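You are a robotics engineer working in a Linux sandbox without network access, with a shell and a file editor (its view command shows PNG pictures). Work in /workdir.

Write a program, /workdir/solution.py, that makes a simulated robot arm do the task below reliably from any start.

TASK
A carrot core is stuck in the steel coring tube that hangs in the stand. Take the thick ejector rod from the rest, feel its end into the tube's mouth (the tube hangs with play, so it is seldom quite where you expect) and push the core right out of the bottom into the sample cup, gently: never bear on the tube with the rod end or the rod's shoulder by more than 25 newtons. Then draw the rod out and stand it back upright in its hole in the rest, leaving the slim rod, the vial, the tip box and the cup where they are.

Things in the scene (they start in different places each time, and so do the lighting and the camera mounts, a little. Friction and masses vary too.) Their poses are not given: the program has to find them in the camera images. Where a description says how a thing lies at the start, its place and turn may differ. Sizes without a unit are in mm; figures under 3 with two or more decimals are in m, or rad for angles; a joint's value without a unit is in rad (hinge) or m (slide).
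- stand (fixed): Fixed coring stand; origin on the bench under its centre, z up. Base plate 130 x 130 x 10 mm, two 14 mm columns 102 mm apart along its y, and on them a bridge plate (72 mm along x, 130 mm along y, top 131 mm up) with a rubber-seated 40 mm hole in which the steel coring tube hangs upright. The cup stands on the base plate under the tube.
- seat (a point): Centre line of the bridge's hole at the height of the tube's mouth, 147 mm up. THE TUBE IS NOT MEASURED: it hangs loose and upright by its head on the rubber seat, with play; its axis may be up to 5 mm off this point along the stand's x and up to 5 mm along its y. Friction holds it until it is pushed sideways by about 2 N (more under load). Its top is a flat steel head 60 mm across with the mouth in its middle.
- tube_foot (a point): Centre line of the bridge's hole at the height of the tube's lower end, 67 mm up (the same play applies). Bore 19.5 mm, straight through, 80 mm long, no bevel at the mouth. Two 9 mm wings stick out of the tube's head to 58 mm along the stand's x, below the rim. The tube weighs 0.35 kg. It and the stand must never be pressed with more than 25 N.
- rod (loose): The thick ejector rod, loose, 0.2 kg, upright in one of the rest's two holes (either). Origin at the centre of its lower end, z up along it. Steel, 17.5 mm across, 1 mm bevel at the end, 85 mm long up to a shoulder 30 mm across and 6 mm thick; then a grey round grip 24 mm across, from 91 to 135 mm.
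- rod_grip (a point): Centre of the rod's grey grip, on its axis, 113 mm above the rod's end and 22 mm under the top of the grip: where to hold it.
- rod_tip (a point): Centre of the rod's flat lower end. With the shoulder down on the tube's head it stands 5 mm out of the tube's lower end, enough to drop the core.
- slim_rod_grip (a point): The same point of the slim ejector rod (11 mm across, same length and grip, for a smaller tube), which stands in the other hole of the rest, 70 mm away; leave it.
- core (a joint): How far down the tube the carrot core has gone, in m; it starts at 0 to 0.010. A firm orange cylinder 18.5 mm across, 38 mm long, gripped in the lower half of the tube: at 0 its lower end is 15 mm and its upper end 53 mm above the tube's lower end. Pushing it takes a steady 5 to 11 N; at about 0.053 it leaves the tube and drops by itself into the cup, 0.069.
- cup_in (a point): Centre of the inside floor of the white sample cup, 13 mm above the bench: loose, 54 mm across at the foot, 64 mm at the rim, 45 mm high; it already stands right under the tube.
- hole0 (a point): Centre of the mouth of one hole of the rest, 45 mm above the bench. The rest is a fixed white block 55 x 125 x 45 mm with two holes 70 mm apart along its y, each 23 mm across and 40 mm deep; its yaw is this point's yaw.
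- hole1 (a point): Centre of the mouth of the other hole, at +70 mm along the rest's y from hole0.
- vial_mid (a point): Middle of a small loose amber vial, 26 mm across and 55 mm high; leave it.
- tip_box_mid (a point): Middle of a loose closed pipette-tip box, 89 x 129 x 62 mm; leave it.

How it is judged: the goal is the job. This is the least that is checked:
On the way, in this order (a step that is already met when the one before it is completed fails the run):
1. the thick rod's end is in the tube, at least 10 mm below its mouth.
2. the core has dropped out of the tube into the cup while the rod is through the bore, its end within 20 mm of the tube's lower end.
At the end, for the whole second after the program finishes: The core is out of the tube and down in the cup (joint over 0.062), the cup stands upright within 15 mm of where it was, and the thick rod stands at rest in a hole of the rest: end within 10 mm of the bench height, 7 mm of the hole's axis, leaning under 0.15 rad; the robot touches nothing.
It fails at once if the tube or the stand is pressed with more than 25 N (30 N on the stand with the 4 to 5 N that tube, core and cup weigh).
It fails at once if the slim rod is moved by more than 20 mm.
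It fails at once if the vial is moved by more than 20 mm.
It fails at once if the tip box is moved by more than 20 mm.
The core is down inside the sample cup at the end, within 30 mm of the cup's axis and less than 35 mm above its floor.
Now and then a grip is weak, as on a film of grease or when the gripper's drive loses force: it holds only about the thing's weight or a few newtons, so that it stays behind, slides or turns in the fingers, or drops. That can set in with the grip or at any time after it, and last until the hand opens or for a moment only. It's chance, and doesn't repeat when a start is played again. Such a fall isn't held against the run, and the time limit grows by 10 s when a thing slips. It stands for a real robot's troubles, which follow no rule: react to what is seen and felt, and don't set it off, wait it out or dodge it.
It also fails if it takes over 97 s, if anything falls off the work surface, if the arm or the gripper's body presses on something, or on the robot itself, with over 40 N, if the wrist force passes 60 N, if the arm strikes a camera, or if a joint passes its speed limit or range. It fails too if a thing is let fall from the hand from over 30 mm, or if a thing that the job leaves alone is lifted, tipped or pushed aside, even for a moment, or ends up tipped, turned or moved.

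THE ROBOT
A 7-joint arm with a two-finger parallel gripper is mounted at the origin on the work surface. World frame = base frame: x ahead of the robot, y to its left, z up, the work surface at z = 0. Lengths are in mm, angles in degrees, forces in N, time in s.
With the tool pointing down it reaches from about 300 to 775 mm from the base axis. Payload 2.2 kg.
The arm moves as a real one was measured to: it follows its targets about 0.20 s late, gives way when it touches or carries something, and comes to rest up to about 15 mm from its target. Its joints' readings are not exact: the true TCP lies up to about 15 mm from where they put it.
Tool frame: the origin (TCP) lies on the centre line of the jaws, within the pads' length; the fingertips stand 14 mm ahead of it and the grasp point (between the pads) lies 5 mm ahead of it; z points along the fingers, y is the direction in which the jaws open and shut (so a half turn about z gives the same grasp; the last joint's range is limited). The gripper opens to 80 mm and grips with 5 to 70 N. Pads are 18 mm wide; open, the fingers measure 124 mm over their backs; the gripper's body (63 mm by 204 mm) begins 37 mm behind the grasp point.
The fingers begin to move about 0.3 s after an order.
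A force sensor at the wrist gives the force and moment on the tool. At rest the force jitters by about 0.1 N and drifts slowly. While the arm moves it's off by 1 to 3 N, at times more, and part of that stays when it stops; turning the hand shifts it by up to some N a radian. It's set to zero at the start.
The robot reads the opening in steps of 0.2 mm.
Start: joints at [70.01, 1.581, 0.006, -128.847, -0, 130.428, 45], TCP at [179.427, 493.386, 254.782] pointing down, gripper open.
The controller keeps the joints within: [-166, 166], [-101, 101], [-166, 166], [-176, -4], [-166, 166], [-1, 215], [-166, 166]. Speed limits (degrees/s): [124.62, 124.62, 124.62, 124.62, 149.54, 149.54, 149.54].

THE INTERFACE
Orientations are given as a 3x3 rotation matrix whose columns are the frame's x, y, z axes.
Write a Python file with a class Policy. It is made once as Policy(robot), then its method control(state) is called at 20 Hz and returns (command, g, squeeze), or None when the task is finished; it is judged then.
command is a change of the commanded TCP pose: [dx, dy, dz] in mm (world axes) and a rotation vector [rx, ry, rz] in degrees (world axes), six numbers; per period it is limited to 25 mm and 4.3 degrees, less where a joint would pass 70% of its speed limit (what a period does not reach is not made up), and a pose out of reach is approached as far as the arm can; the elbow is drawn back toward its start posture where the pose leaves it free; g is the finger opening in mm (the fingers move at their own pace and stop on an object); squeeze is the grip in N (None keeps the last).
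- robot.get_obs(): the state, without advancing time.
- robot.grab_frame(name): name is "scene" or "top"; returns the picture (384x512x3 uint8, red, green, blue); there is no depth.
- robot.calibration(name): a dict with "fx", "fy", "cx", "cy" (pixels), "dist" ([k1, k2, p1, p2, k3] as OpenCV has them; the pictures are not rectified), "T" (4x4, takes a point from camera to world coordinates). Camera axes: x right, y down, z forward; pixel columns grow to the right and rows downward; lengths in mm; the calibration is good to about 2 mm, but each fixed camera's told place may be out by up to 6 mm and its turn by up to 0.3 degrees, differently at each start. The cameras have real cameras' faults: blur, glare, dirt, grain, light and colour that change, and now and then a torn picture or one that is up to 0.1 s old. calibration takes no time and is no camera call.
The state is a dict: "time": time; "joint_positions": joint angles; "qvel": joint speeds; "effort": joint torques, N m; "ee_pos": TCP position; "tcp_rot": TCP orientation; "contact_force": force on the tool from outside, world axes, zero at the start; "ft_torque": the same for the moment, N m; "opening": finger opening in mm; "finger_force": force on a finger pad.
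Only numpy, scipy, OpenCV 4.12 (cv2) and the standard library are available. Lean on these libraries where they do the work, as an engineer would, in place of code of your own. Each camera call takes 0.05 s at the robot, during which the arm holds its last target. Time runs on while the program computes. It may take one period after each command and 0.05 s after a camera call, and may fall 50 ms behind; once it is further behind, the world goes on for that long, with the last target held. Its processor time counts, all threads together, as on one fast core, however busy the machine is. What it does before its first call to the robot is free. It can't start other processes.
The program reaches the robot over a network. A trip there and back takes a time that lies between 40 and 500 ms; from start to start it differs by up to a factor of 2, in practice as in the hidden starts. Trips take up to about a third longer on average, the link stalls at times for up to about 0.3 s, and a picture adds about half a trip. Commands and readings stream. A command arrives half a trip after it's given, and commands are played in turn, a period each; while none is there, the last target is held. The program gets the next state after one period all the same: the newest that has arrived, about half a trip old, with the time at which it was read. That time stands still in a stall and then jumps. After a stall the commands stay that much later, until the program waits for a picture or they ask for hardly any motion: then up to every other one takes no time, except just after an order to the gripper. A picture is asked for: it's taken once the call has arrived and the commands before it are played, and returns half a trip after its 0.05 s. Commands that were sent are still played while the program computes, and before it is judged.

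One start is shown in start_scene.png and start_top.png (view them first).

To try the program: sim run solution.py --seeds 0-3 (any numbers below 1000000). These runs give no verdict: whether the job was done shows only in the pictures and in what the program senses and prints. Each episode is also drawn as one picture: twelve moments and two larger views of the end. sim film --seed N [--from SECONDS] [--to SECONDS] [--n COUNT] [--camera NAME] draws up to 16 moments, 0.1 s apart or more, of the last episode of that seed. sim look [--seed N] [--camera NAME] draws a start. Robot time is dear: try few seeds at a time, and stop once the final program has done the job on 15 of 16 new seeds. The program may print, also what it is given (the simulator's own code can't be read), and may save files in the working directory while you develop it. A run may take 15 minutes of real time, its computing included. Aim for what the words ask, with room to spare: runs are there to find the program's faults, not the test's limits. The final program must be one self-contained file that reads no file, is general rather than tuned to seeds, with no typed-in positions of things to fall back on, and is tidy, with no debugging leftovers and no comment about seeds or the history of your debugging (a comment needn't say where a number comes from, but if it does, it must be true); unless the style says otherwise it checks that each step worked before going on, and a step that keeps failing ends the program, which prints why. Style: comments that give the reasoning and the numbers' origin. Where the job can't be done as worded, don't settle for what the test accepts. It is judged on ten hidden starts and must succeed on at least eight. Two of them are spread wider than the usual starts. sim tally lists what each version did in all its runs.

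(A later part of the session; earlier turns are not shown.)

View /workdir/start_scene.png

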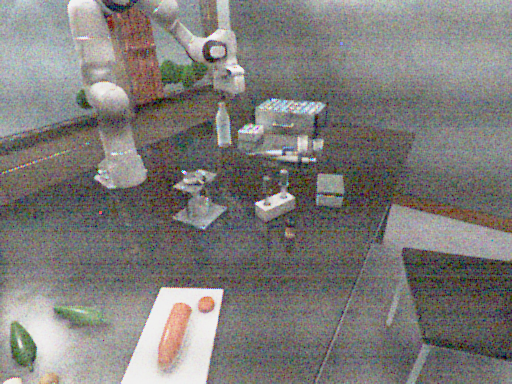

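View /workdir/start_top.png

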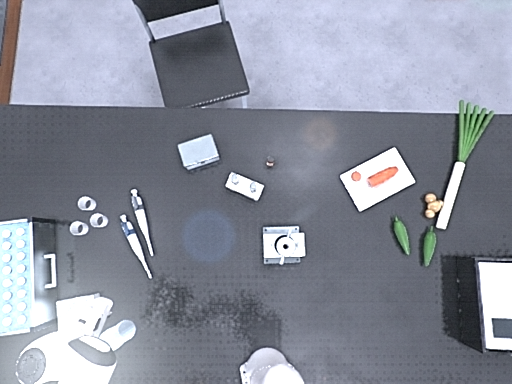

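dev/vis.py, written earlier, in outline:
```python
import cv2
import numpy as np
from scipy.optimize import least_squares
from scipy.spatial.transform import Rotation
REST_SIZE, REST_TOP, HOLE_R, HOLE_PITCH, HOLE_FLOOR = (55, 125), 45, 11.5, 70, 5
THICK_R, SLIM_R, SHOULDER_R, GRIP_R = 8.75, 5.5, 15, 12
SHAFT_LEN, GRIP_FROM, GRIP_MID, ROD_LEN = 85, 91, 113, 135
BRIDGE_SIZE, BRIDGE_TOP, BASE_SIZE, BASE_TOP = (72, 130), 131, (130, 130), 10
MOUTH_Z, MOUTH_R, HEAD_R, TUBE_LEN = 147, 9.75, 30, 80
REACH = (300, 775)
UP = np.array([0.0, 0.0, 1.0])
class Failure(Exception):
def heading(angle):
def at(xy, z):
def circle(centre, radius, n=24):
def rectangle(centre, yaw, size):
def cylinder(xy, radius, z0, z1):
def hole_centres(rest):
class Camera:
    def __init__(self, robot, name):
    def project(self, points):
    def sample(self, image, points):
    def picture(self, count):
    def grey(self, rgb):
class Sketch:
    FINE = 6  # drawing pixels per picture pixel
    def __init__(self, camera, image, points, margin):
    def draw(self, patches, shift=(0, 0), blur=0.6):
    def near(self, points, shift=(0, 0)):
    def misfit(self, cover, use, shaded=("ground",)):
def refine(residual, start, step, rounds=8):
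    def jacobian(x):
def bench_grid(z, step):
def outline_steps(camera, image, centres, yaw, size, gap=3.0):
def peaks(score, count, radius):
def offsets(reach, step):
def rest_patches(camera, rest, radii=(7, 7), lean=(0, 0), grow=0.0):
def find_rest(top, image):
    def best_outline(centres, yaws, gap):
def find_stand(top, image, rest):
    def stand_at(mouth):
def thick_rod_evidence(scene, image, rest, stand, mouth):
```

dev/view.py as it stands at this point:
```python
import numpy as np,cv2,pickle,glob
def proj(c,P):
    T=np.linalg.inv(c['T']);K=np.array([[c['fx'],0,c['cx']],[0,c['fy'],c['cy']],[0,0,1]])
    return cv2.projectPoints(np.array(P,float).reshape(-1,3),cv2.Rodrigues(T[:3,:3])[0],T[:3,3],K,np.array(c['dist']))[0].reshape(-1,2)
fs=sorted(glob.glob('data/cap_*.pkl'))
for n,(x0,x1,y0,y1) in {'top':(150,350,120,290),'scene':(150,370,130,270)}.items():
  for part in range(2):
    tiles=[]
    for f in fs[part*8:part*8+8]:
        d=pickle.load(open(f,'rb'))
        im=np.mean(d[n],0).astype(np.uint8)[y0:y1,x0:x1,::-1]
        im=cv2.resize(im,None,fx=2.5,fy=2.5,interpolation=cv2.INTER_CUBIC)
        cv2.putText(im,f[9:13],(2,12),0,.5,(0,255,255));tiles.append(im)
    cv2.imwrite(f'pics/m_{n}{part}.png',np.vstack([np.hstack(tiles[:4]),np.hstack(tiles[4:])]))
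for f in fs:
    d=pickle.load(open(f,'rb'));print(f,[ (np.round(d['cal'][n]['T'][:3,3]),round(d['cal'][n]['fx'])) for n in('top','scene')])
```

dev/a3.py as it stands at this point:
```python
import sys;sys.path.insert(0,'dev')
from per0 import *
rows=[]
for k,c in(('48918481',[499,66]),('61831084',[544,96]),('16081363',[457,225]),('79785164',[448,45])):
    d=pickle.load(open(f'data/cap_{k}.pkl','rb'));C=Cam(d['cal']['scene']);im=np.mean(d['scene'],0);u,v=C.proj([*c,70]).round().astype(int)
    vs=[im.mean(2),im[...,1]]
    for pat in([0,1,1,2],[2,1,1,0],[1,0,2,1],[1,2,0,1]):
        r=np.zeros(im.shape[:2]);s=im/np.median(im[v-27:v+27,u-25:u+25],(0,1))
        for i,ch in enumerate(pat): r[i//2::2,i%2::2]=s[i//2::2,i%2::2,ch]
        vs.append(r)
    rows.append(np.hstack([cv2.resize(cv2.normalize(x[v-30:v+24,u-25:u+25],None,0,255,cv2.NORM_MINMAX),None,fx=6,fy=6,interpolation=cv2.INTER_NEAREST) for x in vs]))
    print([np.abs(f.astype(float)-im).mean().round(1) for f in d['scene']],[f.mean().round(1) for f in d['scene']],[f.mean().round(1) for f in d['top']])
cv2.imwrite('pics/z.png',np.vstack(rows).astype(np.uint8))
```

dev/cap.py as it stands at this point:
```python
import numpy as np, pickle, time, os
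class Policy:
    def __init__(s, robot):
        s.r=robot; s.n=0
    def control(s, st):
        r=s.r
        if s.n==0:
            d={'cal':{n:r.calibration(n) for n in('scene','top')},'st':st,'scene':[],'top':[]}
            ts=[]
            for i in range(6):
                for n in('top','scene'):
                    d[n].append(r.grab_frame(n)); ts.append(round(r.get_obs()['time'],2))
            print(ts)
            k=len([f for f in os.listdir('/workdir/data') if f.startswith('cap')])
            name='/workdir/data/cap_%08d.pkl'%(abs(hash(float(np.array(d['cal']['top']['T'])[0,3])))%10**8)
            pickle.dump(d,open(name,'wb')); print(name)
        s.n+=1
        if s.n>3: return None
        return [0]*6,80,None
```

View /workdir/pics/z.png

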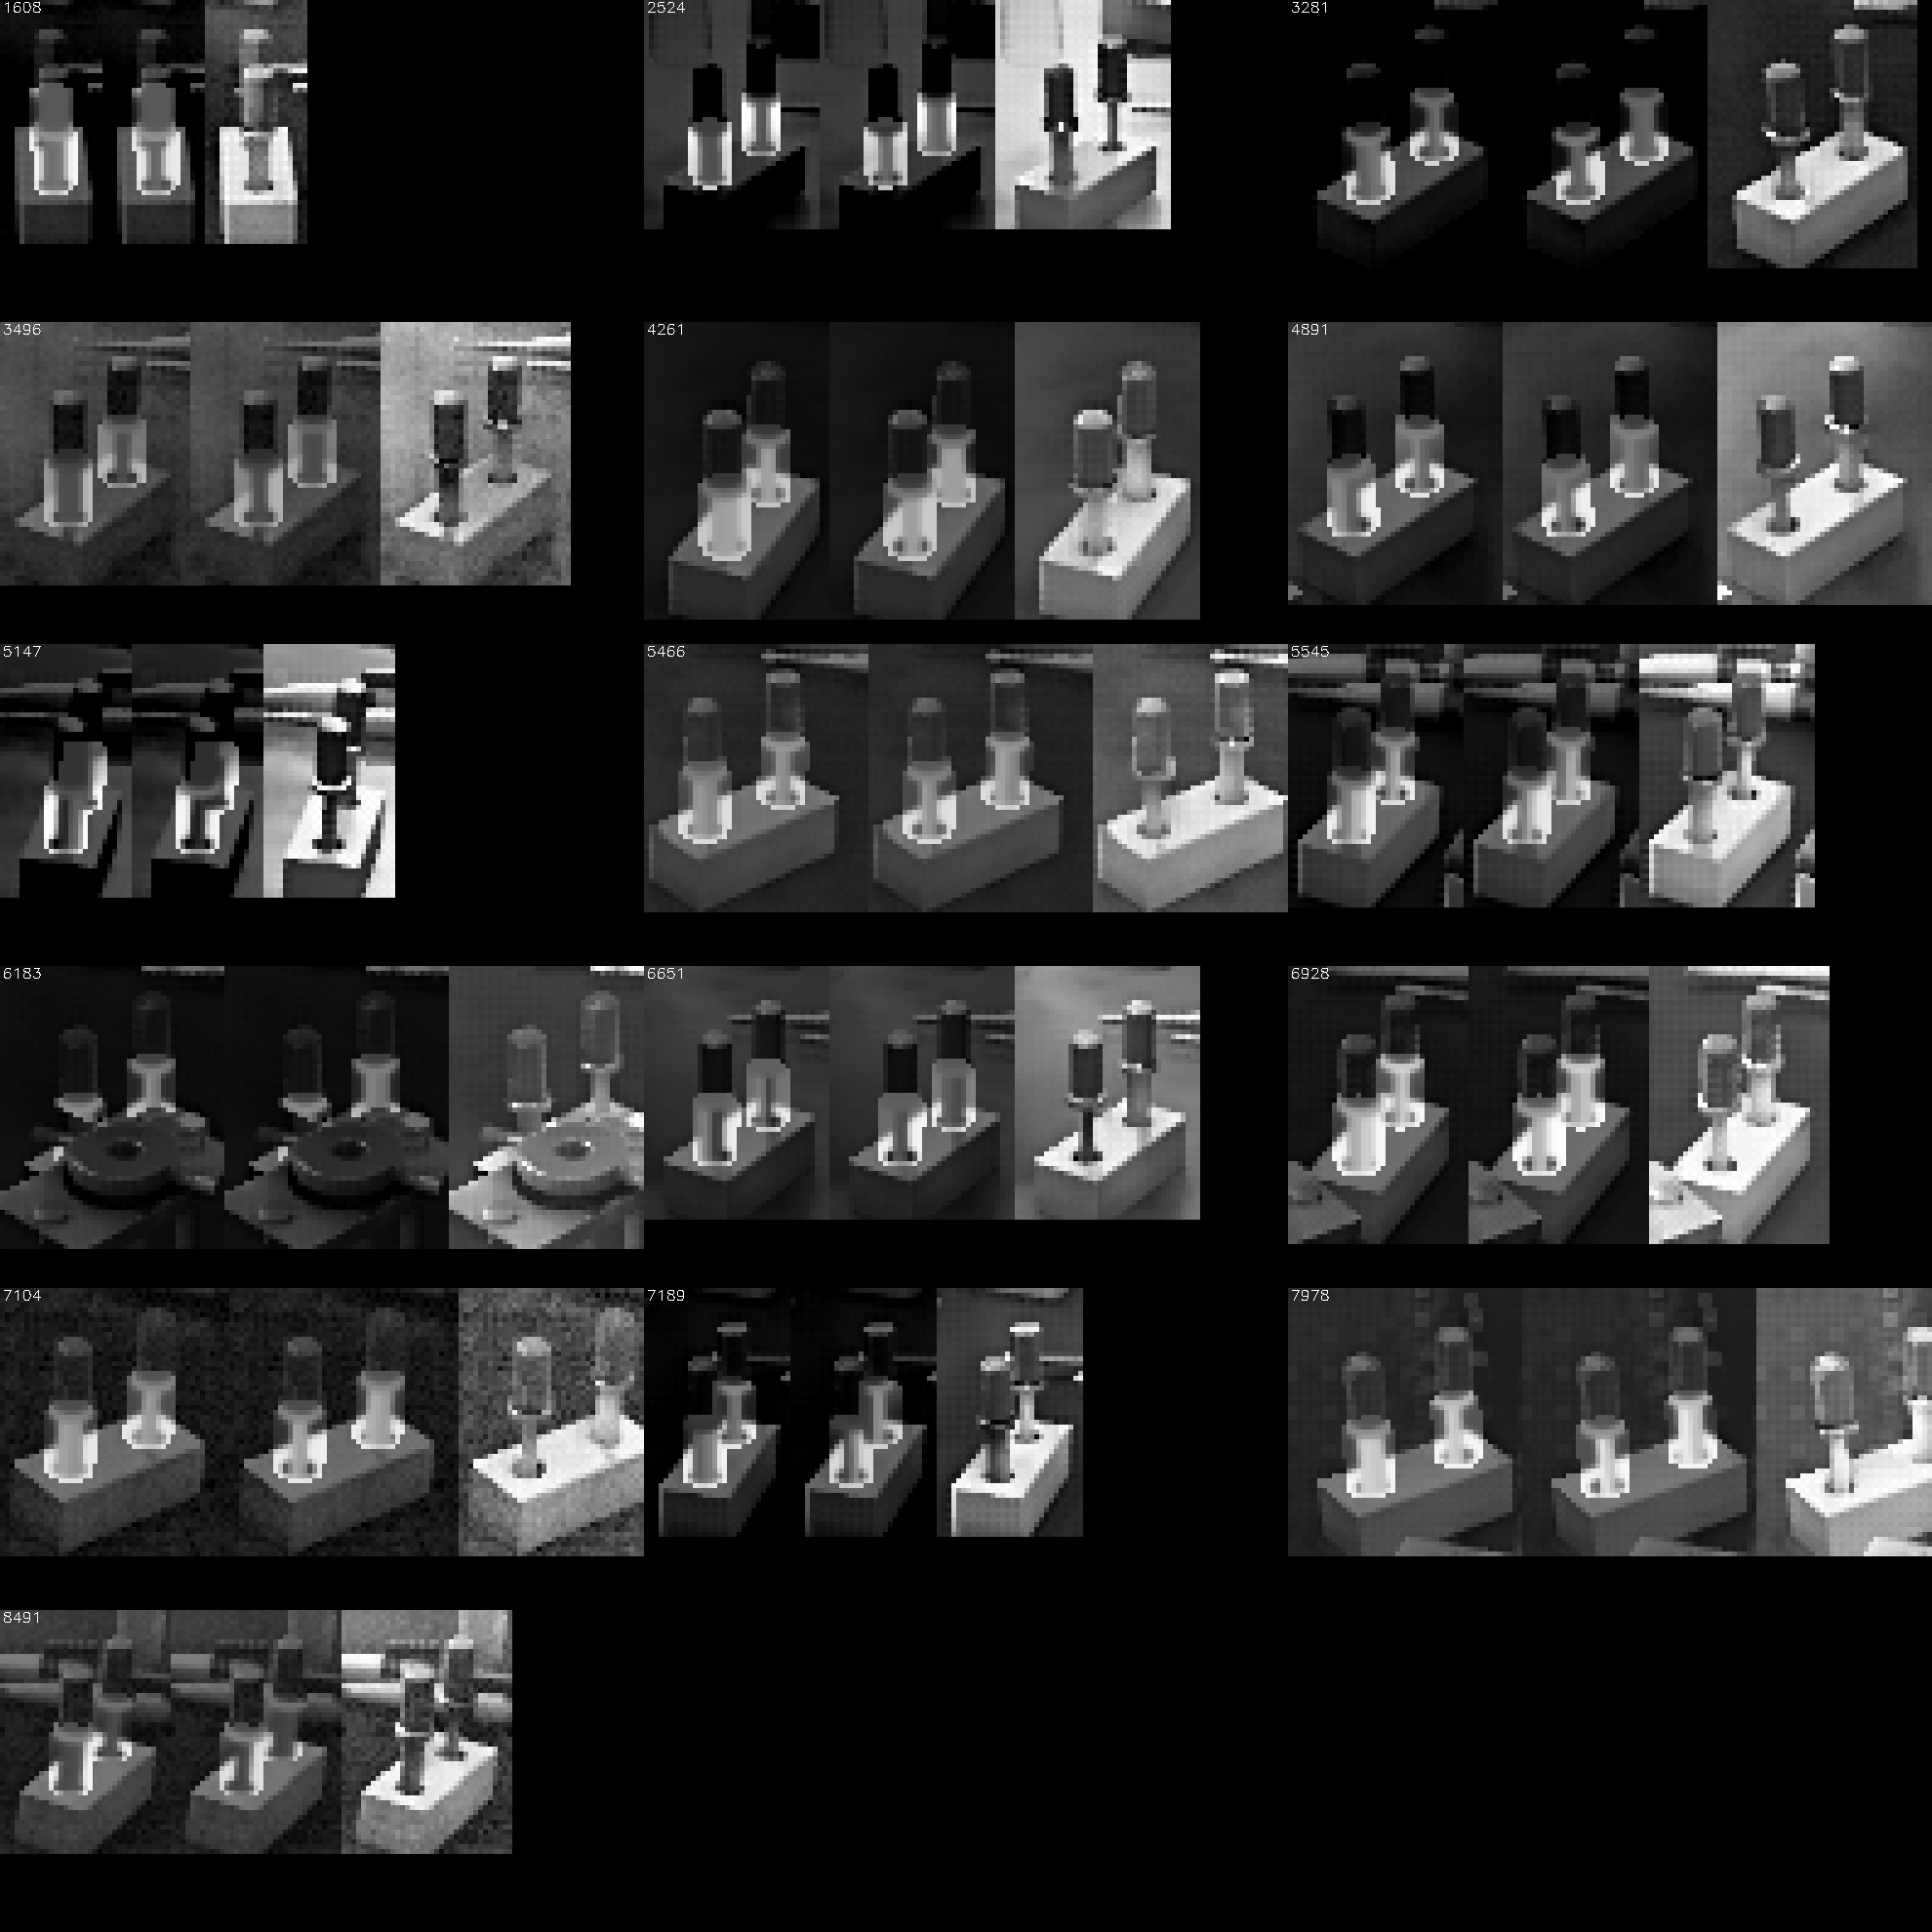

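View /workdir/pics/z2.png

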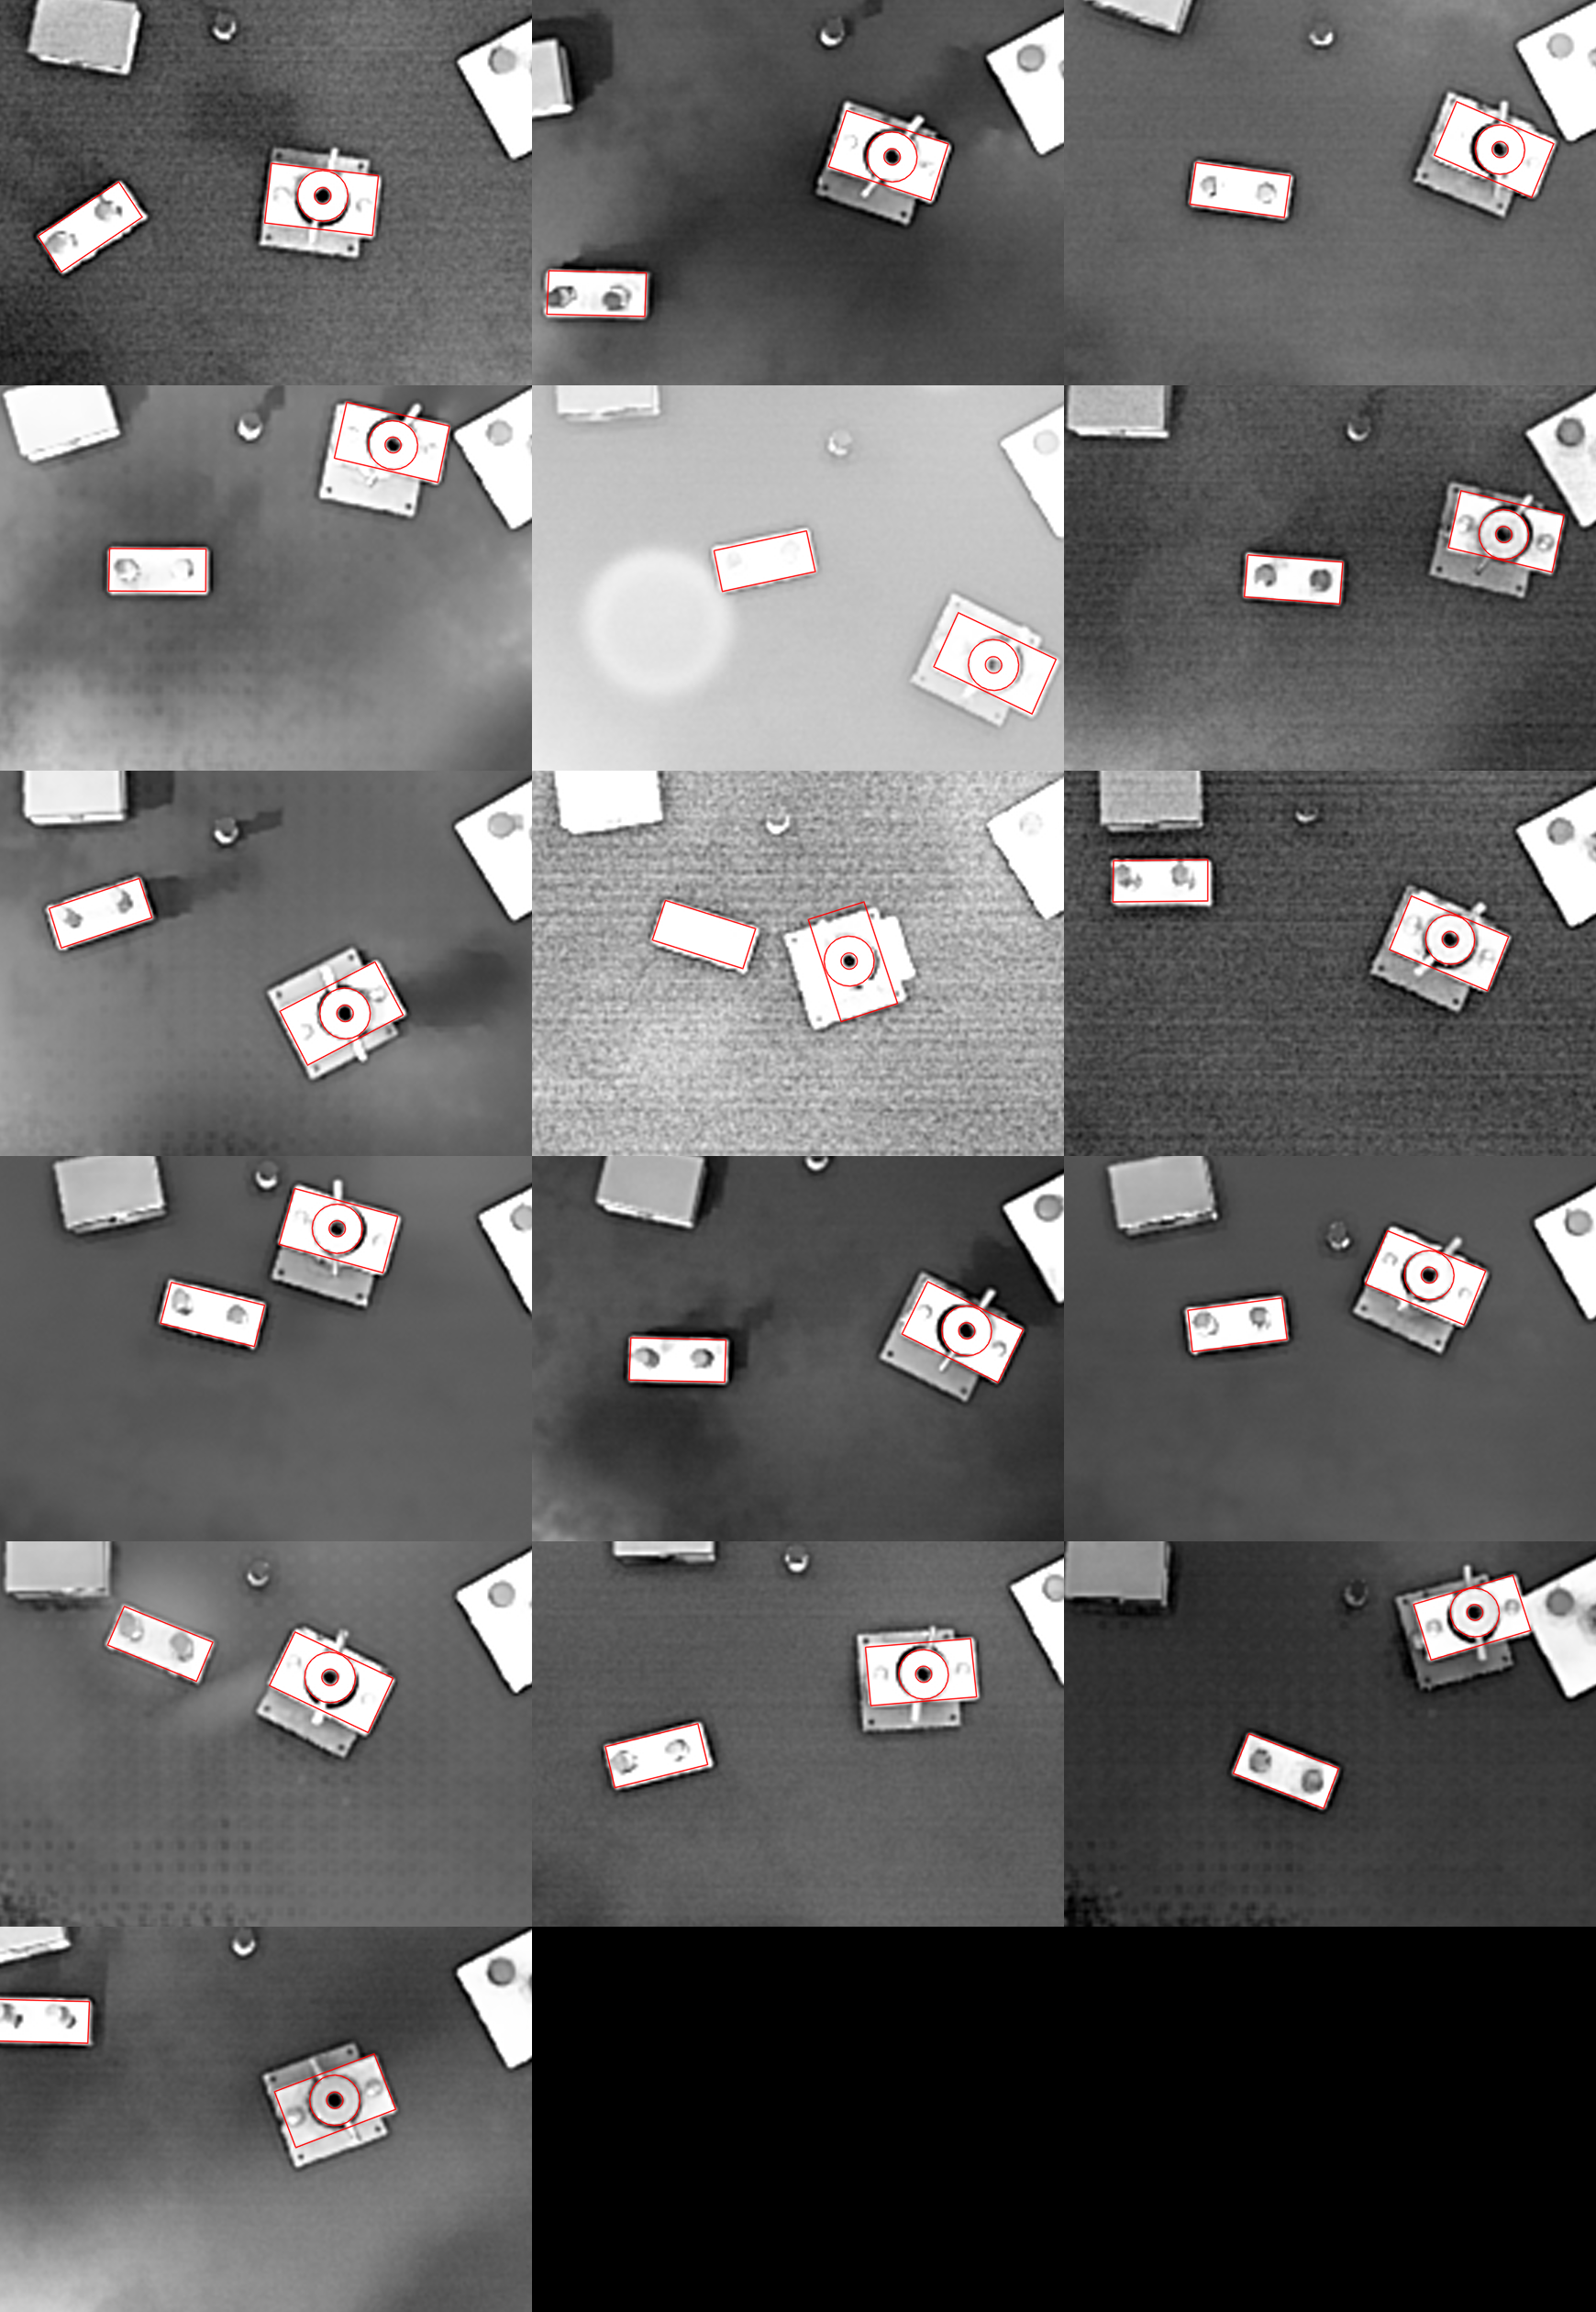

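```bash
cd /workdir; sed -i 's/range(6)/range(5)/; s/if s.n>3: return None/return None/' dev/cap.py; sim run dev/cap.py --seeds 16-39 | grep -c cap_; cat > dev/t2.py <<'E'
import sys,glob,pickle,time,os;sys.path.insert(0,'dev')
import vis;from vis import *
class Rb:
    def __init__(s,d): s.d=d;s.i={'top':0,'scene':0}
    def calibration(s,n): return s.d['cal'][n]
    def grab_frame(s,n): s.i[n]+=1;return s.d[n][s.i[n]%len(s.d[n])]
tiles=[];out={}
for f in sorted(glob.glob('data/cap_*.pkl')):
    r=Rb(pickle.load(open(f,'rb')));top,sc=Camera(r,'top'),Camera(r,'scene')
    it,isc=top.picture(4),sc.picture(5)
    rest=find_rest(top,it);mouth,stand=find_stand(top,it,rest);out[f]=(rest,mouth,stand)
    print(f[9:14],*rest.round(2),*mouth.round(),*stand.round(2))
    u,v=sc.project(at(rest,75)).round().astype(int)
    t=cv2.resize(cv2.normalize(isc[v-24:v+20,u-20:u+20],None,0,255,cv2.NORM_MINMAX),None,fx=6,fy=6,interpolation=cv2.INTER_CUBIC).clip(0,255).astype(np.uint8);cv2.putText(t,f[9:14],(2,12),0,.5,255);tiles.append(t)
pickle.dump(out,open('data/fits.pkl','wb'))
cv2.imwrite('pics/z.png',np.vstack([np.hstack(tiles[i:i+8]) for i in range(0,len(tiles),8)]))
E
export OMP_NUM_THREADS=1 OPENBLAS_NUM_THREADS=1; python3 dev/t2.py
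```

View /workdir/pics/z.png

```text
24
01534 567.02 83.01 -0.52 437.0 -191.0 147.0 444.0 -190.0 -0.1
02836 657.52 122.58 0.21 681.0 -71.0 147.0 687.0 -73.0 -0.45
04211 596.98 195.68 0.2 530.0 3.0 147.0 531.0 -1.0 -0.45
04347 570.67 244.92 0.5 539.0 -135.0 147.0 540.0 -142.0 0.17
05367 522.2 105.15 -0.2 592.0 -48.0 147.0 591.0 -52.0 0.1
07090 455.65 293.35 -0.1 474.0 -169.0 147.0 468.0 -175.0 -0.17
12862 516.37 206.05 -0.07 453.0 -37.0 147.0 456.0 -37.0 0.17
16081 458.43 227.98 0.61 499.0 -64.0 147.0 495.0 -64.0 -0.1
24638 484.54 210.91 -0.1 643.0 -95.0 147.0 642.0 -97.0 -0.17
25246 367.72 263.76 -0.02 537.0 -102.0 147.0 540.0 -100.0 -0.31
26383 539.78 70.12 -0.31 605.0 -158.0 147.0 609.0 -151.0 0.45
28865 657.78 170.16 -0.34 465.0 -135.0 147.0 462.0 -133.0 1.15
32813 477.03 116.9 -0.11 533.0 -203.0 147.0 534.0 -199.0 -0.38
33677 529.55 177.48 0.45 459.0 -145.0 147.0 459.0 -142.0 0.03
34963 503.17 146.88 -0.02 644.0 -146.0 147.0 651.0 -148.0 -0.24
35103 657.89 97.76 0.14 448.0 -210.0 147.0 447.0 -211.0 0.03
40266 467.55 219.93 0.25 425.0 -161.0 147.0 429.0 -157.0 -0.24
42616 518.03 69.51 0.2 386.0 -206.0 147.0 387.0 -211.0 -0.45
44361 501.38 112.6 0.36 465.0 -139.0 147.0 465.0 -142.0 0.17
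47919 583.29 167.54 0.06 512.0 -197.0 147.0 507.0 -202.0 -0.38
48918 498.34 67.06 -0.09 547.0 -189.0 147.0 552.0 -196.0 -0.24
49774 431.55 171.0 0.41 586.0 -51.0 147.0 585.0 -49.0 -0.24
51476 565.98 234.12 0.3 429.0 -73.0 147.0 429.0 -70.0 0.45
54660 549.41 135.0 -0.33 503.0 -46.0 147.0 504.0 -52.0 -1.29
55451 608.61 225.95 0.03 528.0 -140.0 147.0 525.0 -142.0 -0.38
61831 543.77 95.98 -0.21 641.0 -55.0 147.0 642.0 -58.0 -0.24
63702 611.16 267.13 0.11 466.0 -139.0 147.0 462.0 -142.0 0.17
64811 552.69 102.79 0.53 575.0 -187.0 147.0 576.0 -184.0 -0.17
66516 469.54 184.61 -0.0 507.0 -174.0 147.0 507.0 -172.0 -0.45
69282 534.46 146.87 0.14 589.0 -94.0 147.0 588.0 -91.0 -0.38
71045 621.29 139.95 -0.39 565.0 -70.0 147.0 561.0 -73.0 -0.45
71893 448.11 211.36 0.27 554.0 -122.0 147.0 558.0 -121.0 0.1
79785 447.97 46.1 -0.34 646.0 -178.0 147.0 642.0 -178.0 0.31
82264 444.88 137.74 -0.13 654.0 -154.0 147.0 654.0 -148.0 -0.03
83075 409.21 264.74 -0.07 568.0 -138.0 147.0 570.0 -139.0 -0.1
84910 598.88 302.4 -0.0 501.0 -74.0 147.0 501.0 -76.0 0.38
85223 637.18 261.48 0.06 626.0 -134.0 147.0 624.0 -139.0 -0.17
86519 564.74 168.37 -0.35 486.0 -123.0 147.0 483.0 -124.0 -0.38
88468 427.02 300.03 0.4 436.0 -236.0 147.0 435.0 -238.0 -0.1
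92578 460.03 203.14 0.43 562.0 -203.0 147.0 558.0 -199.0 0.1
```

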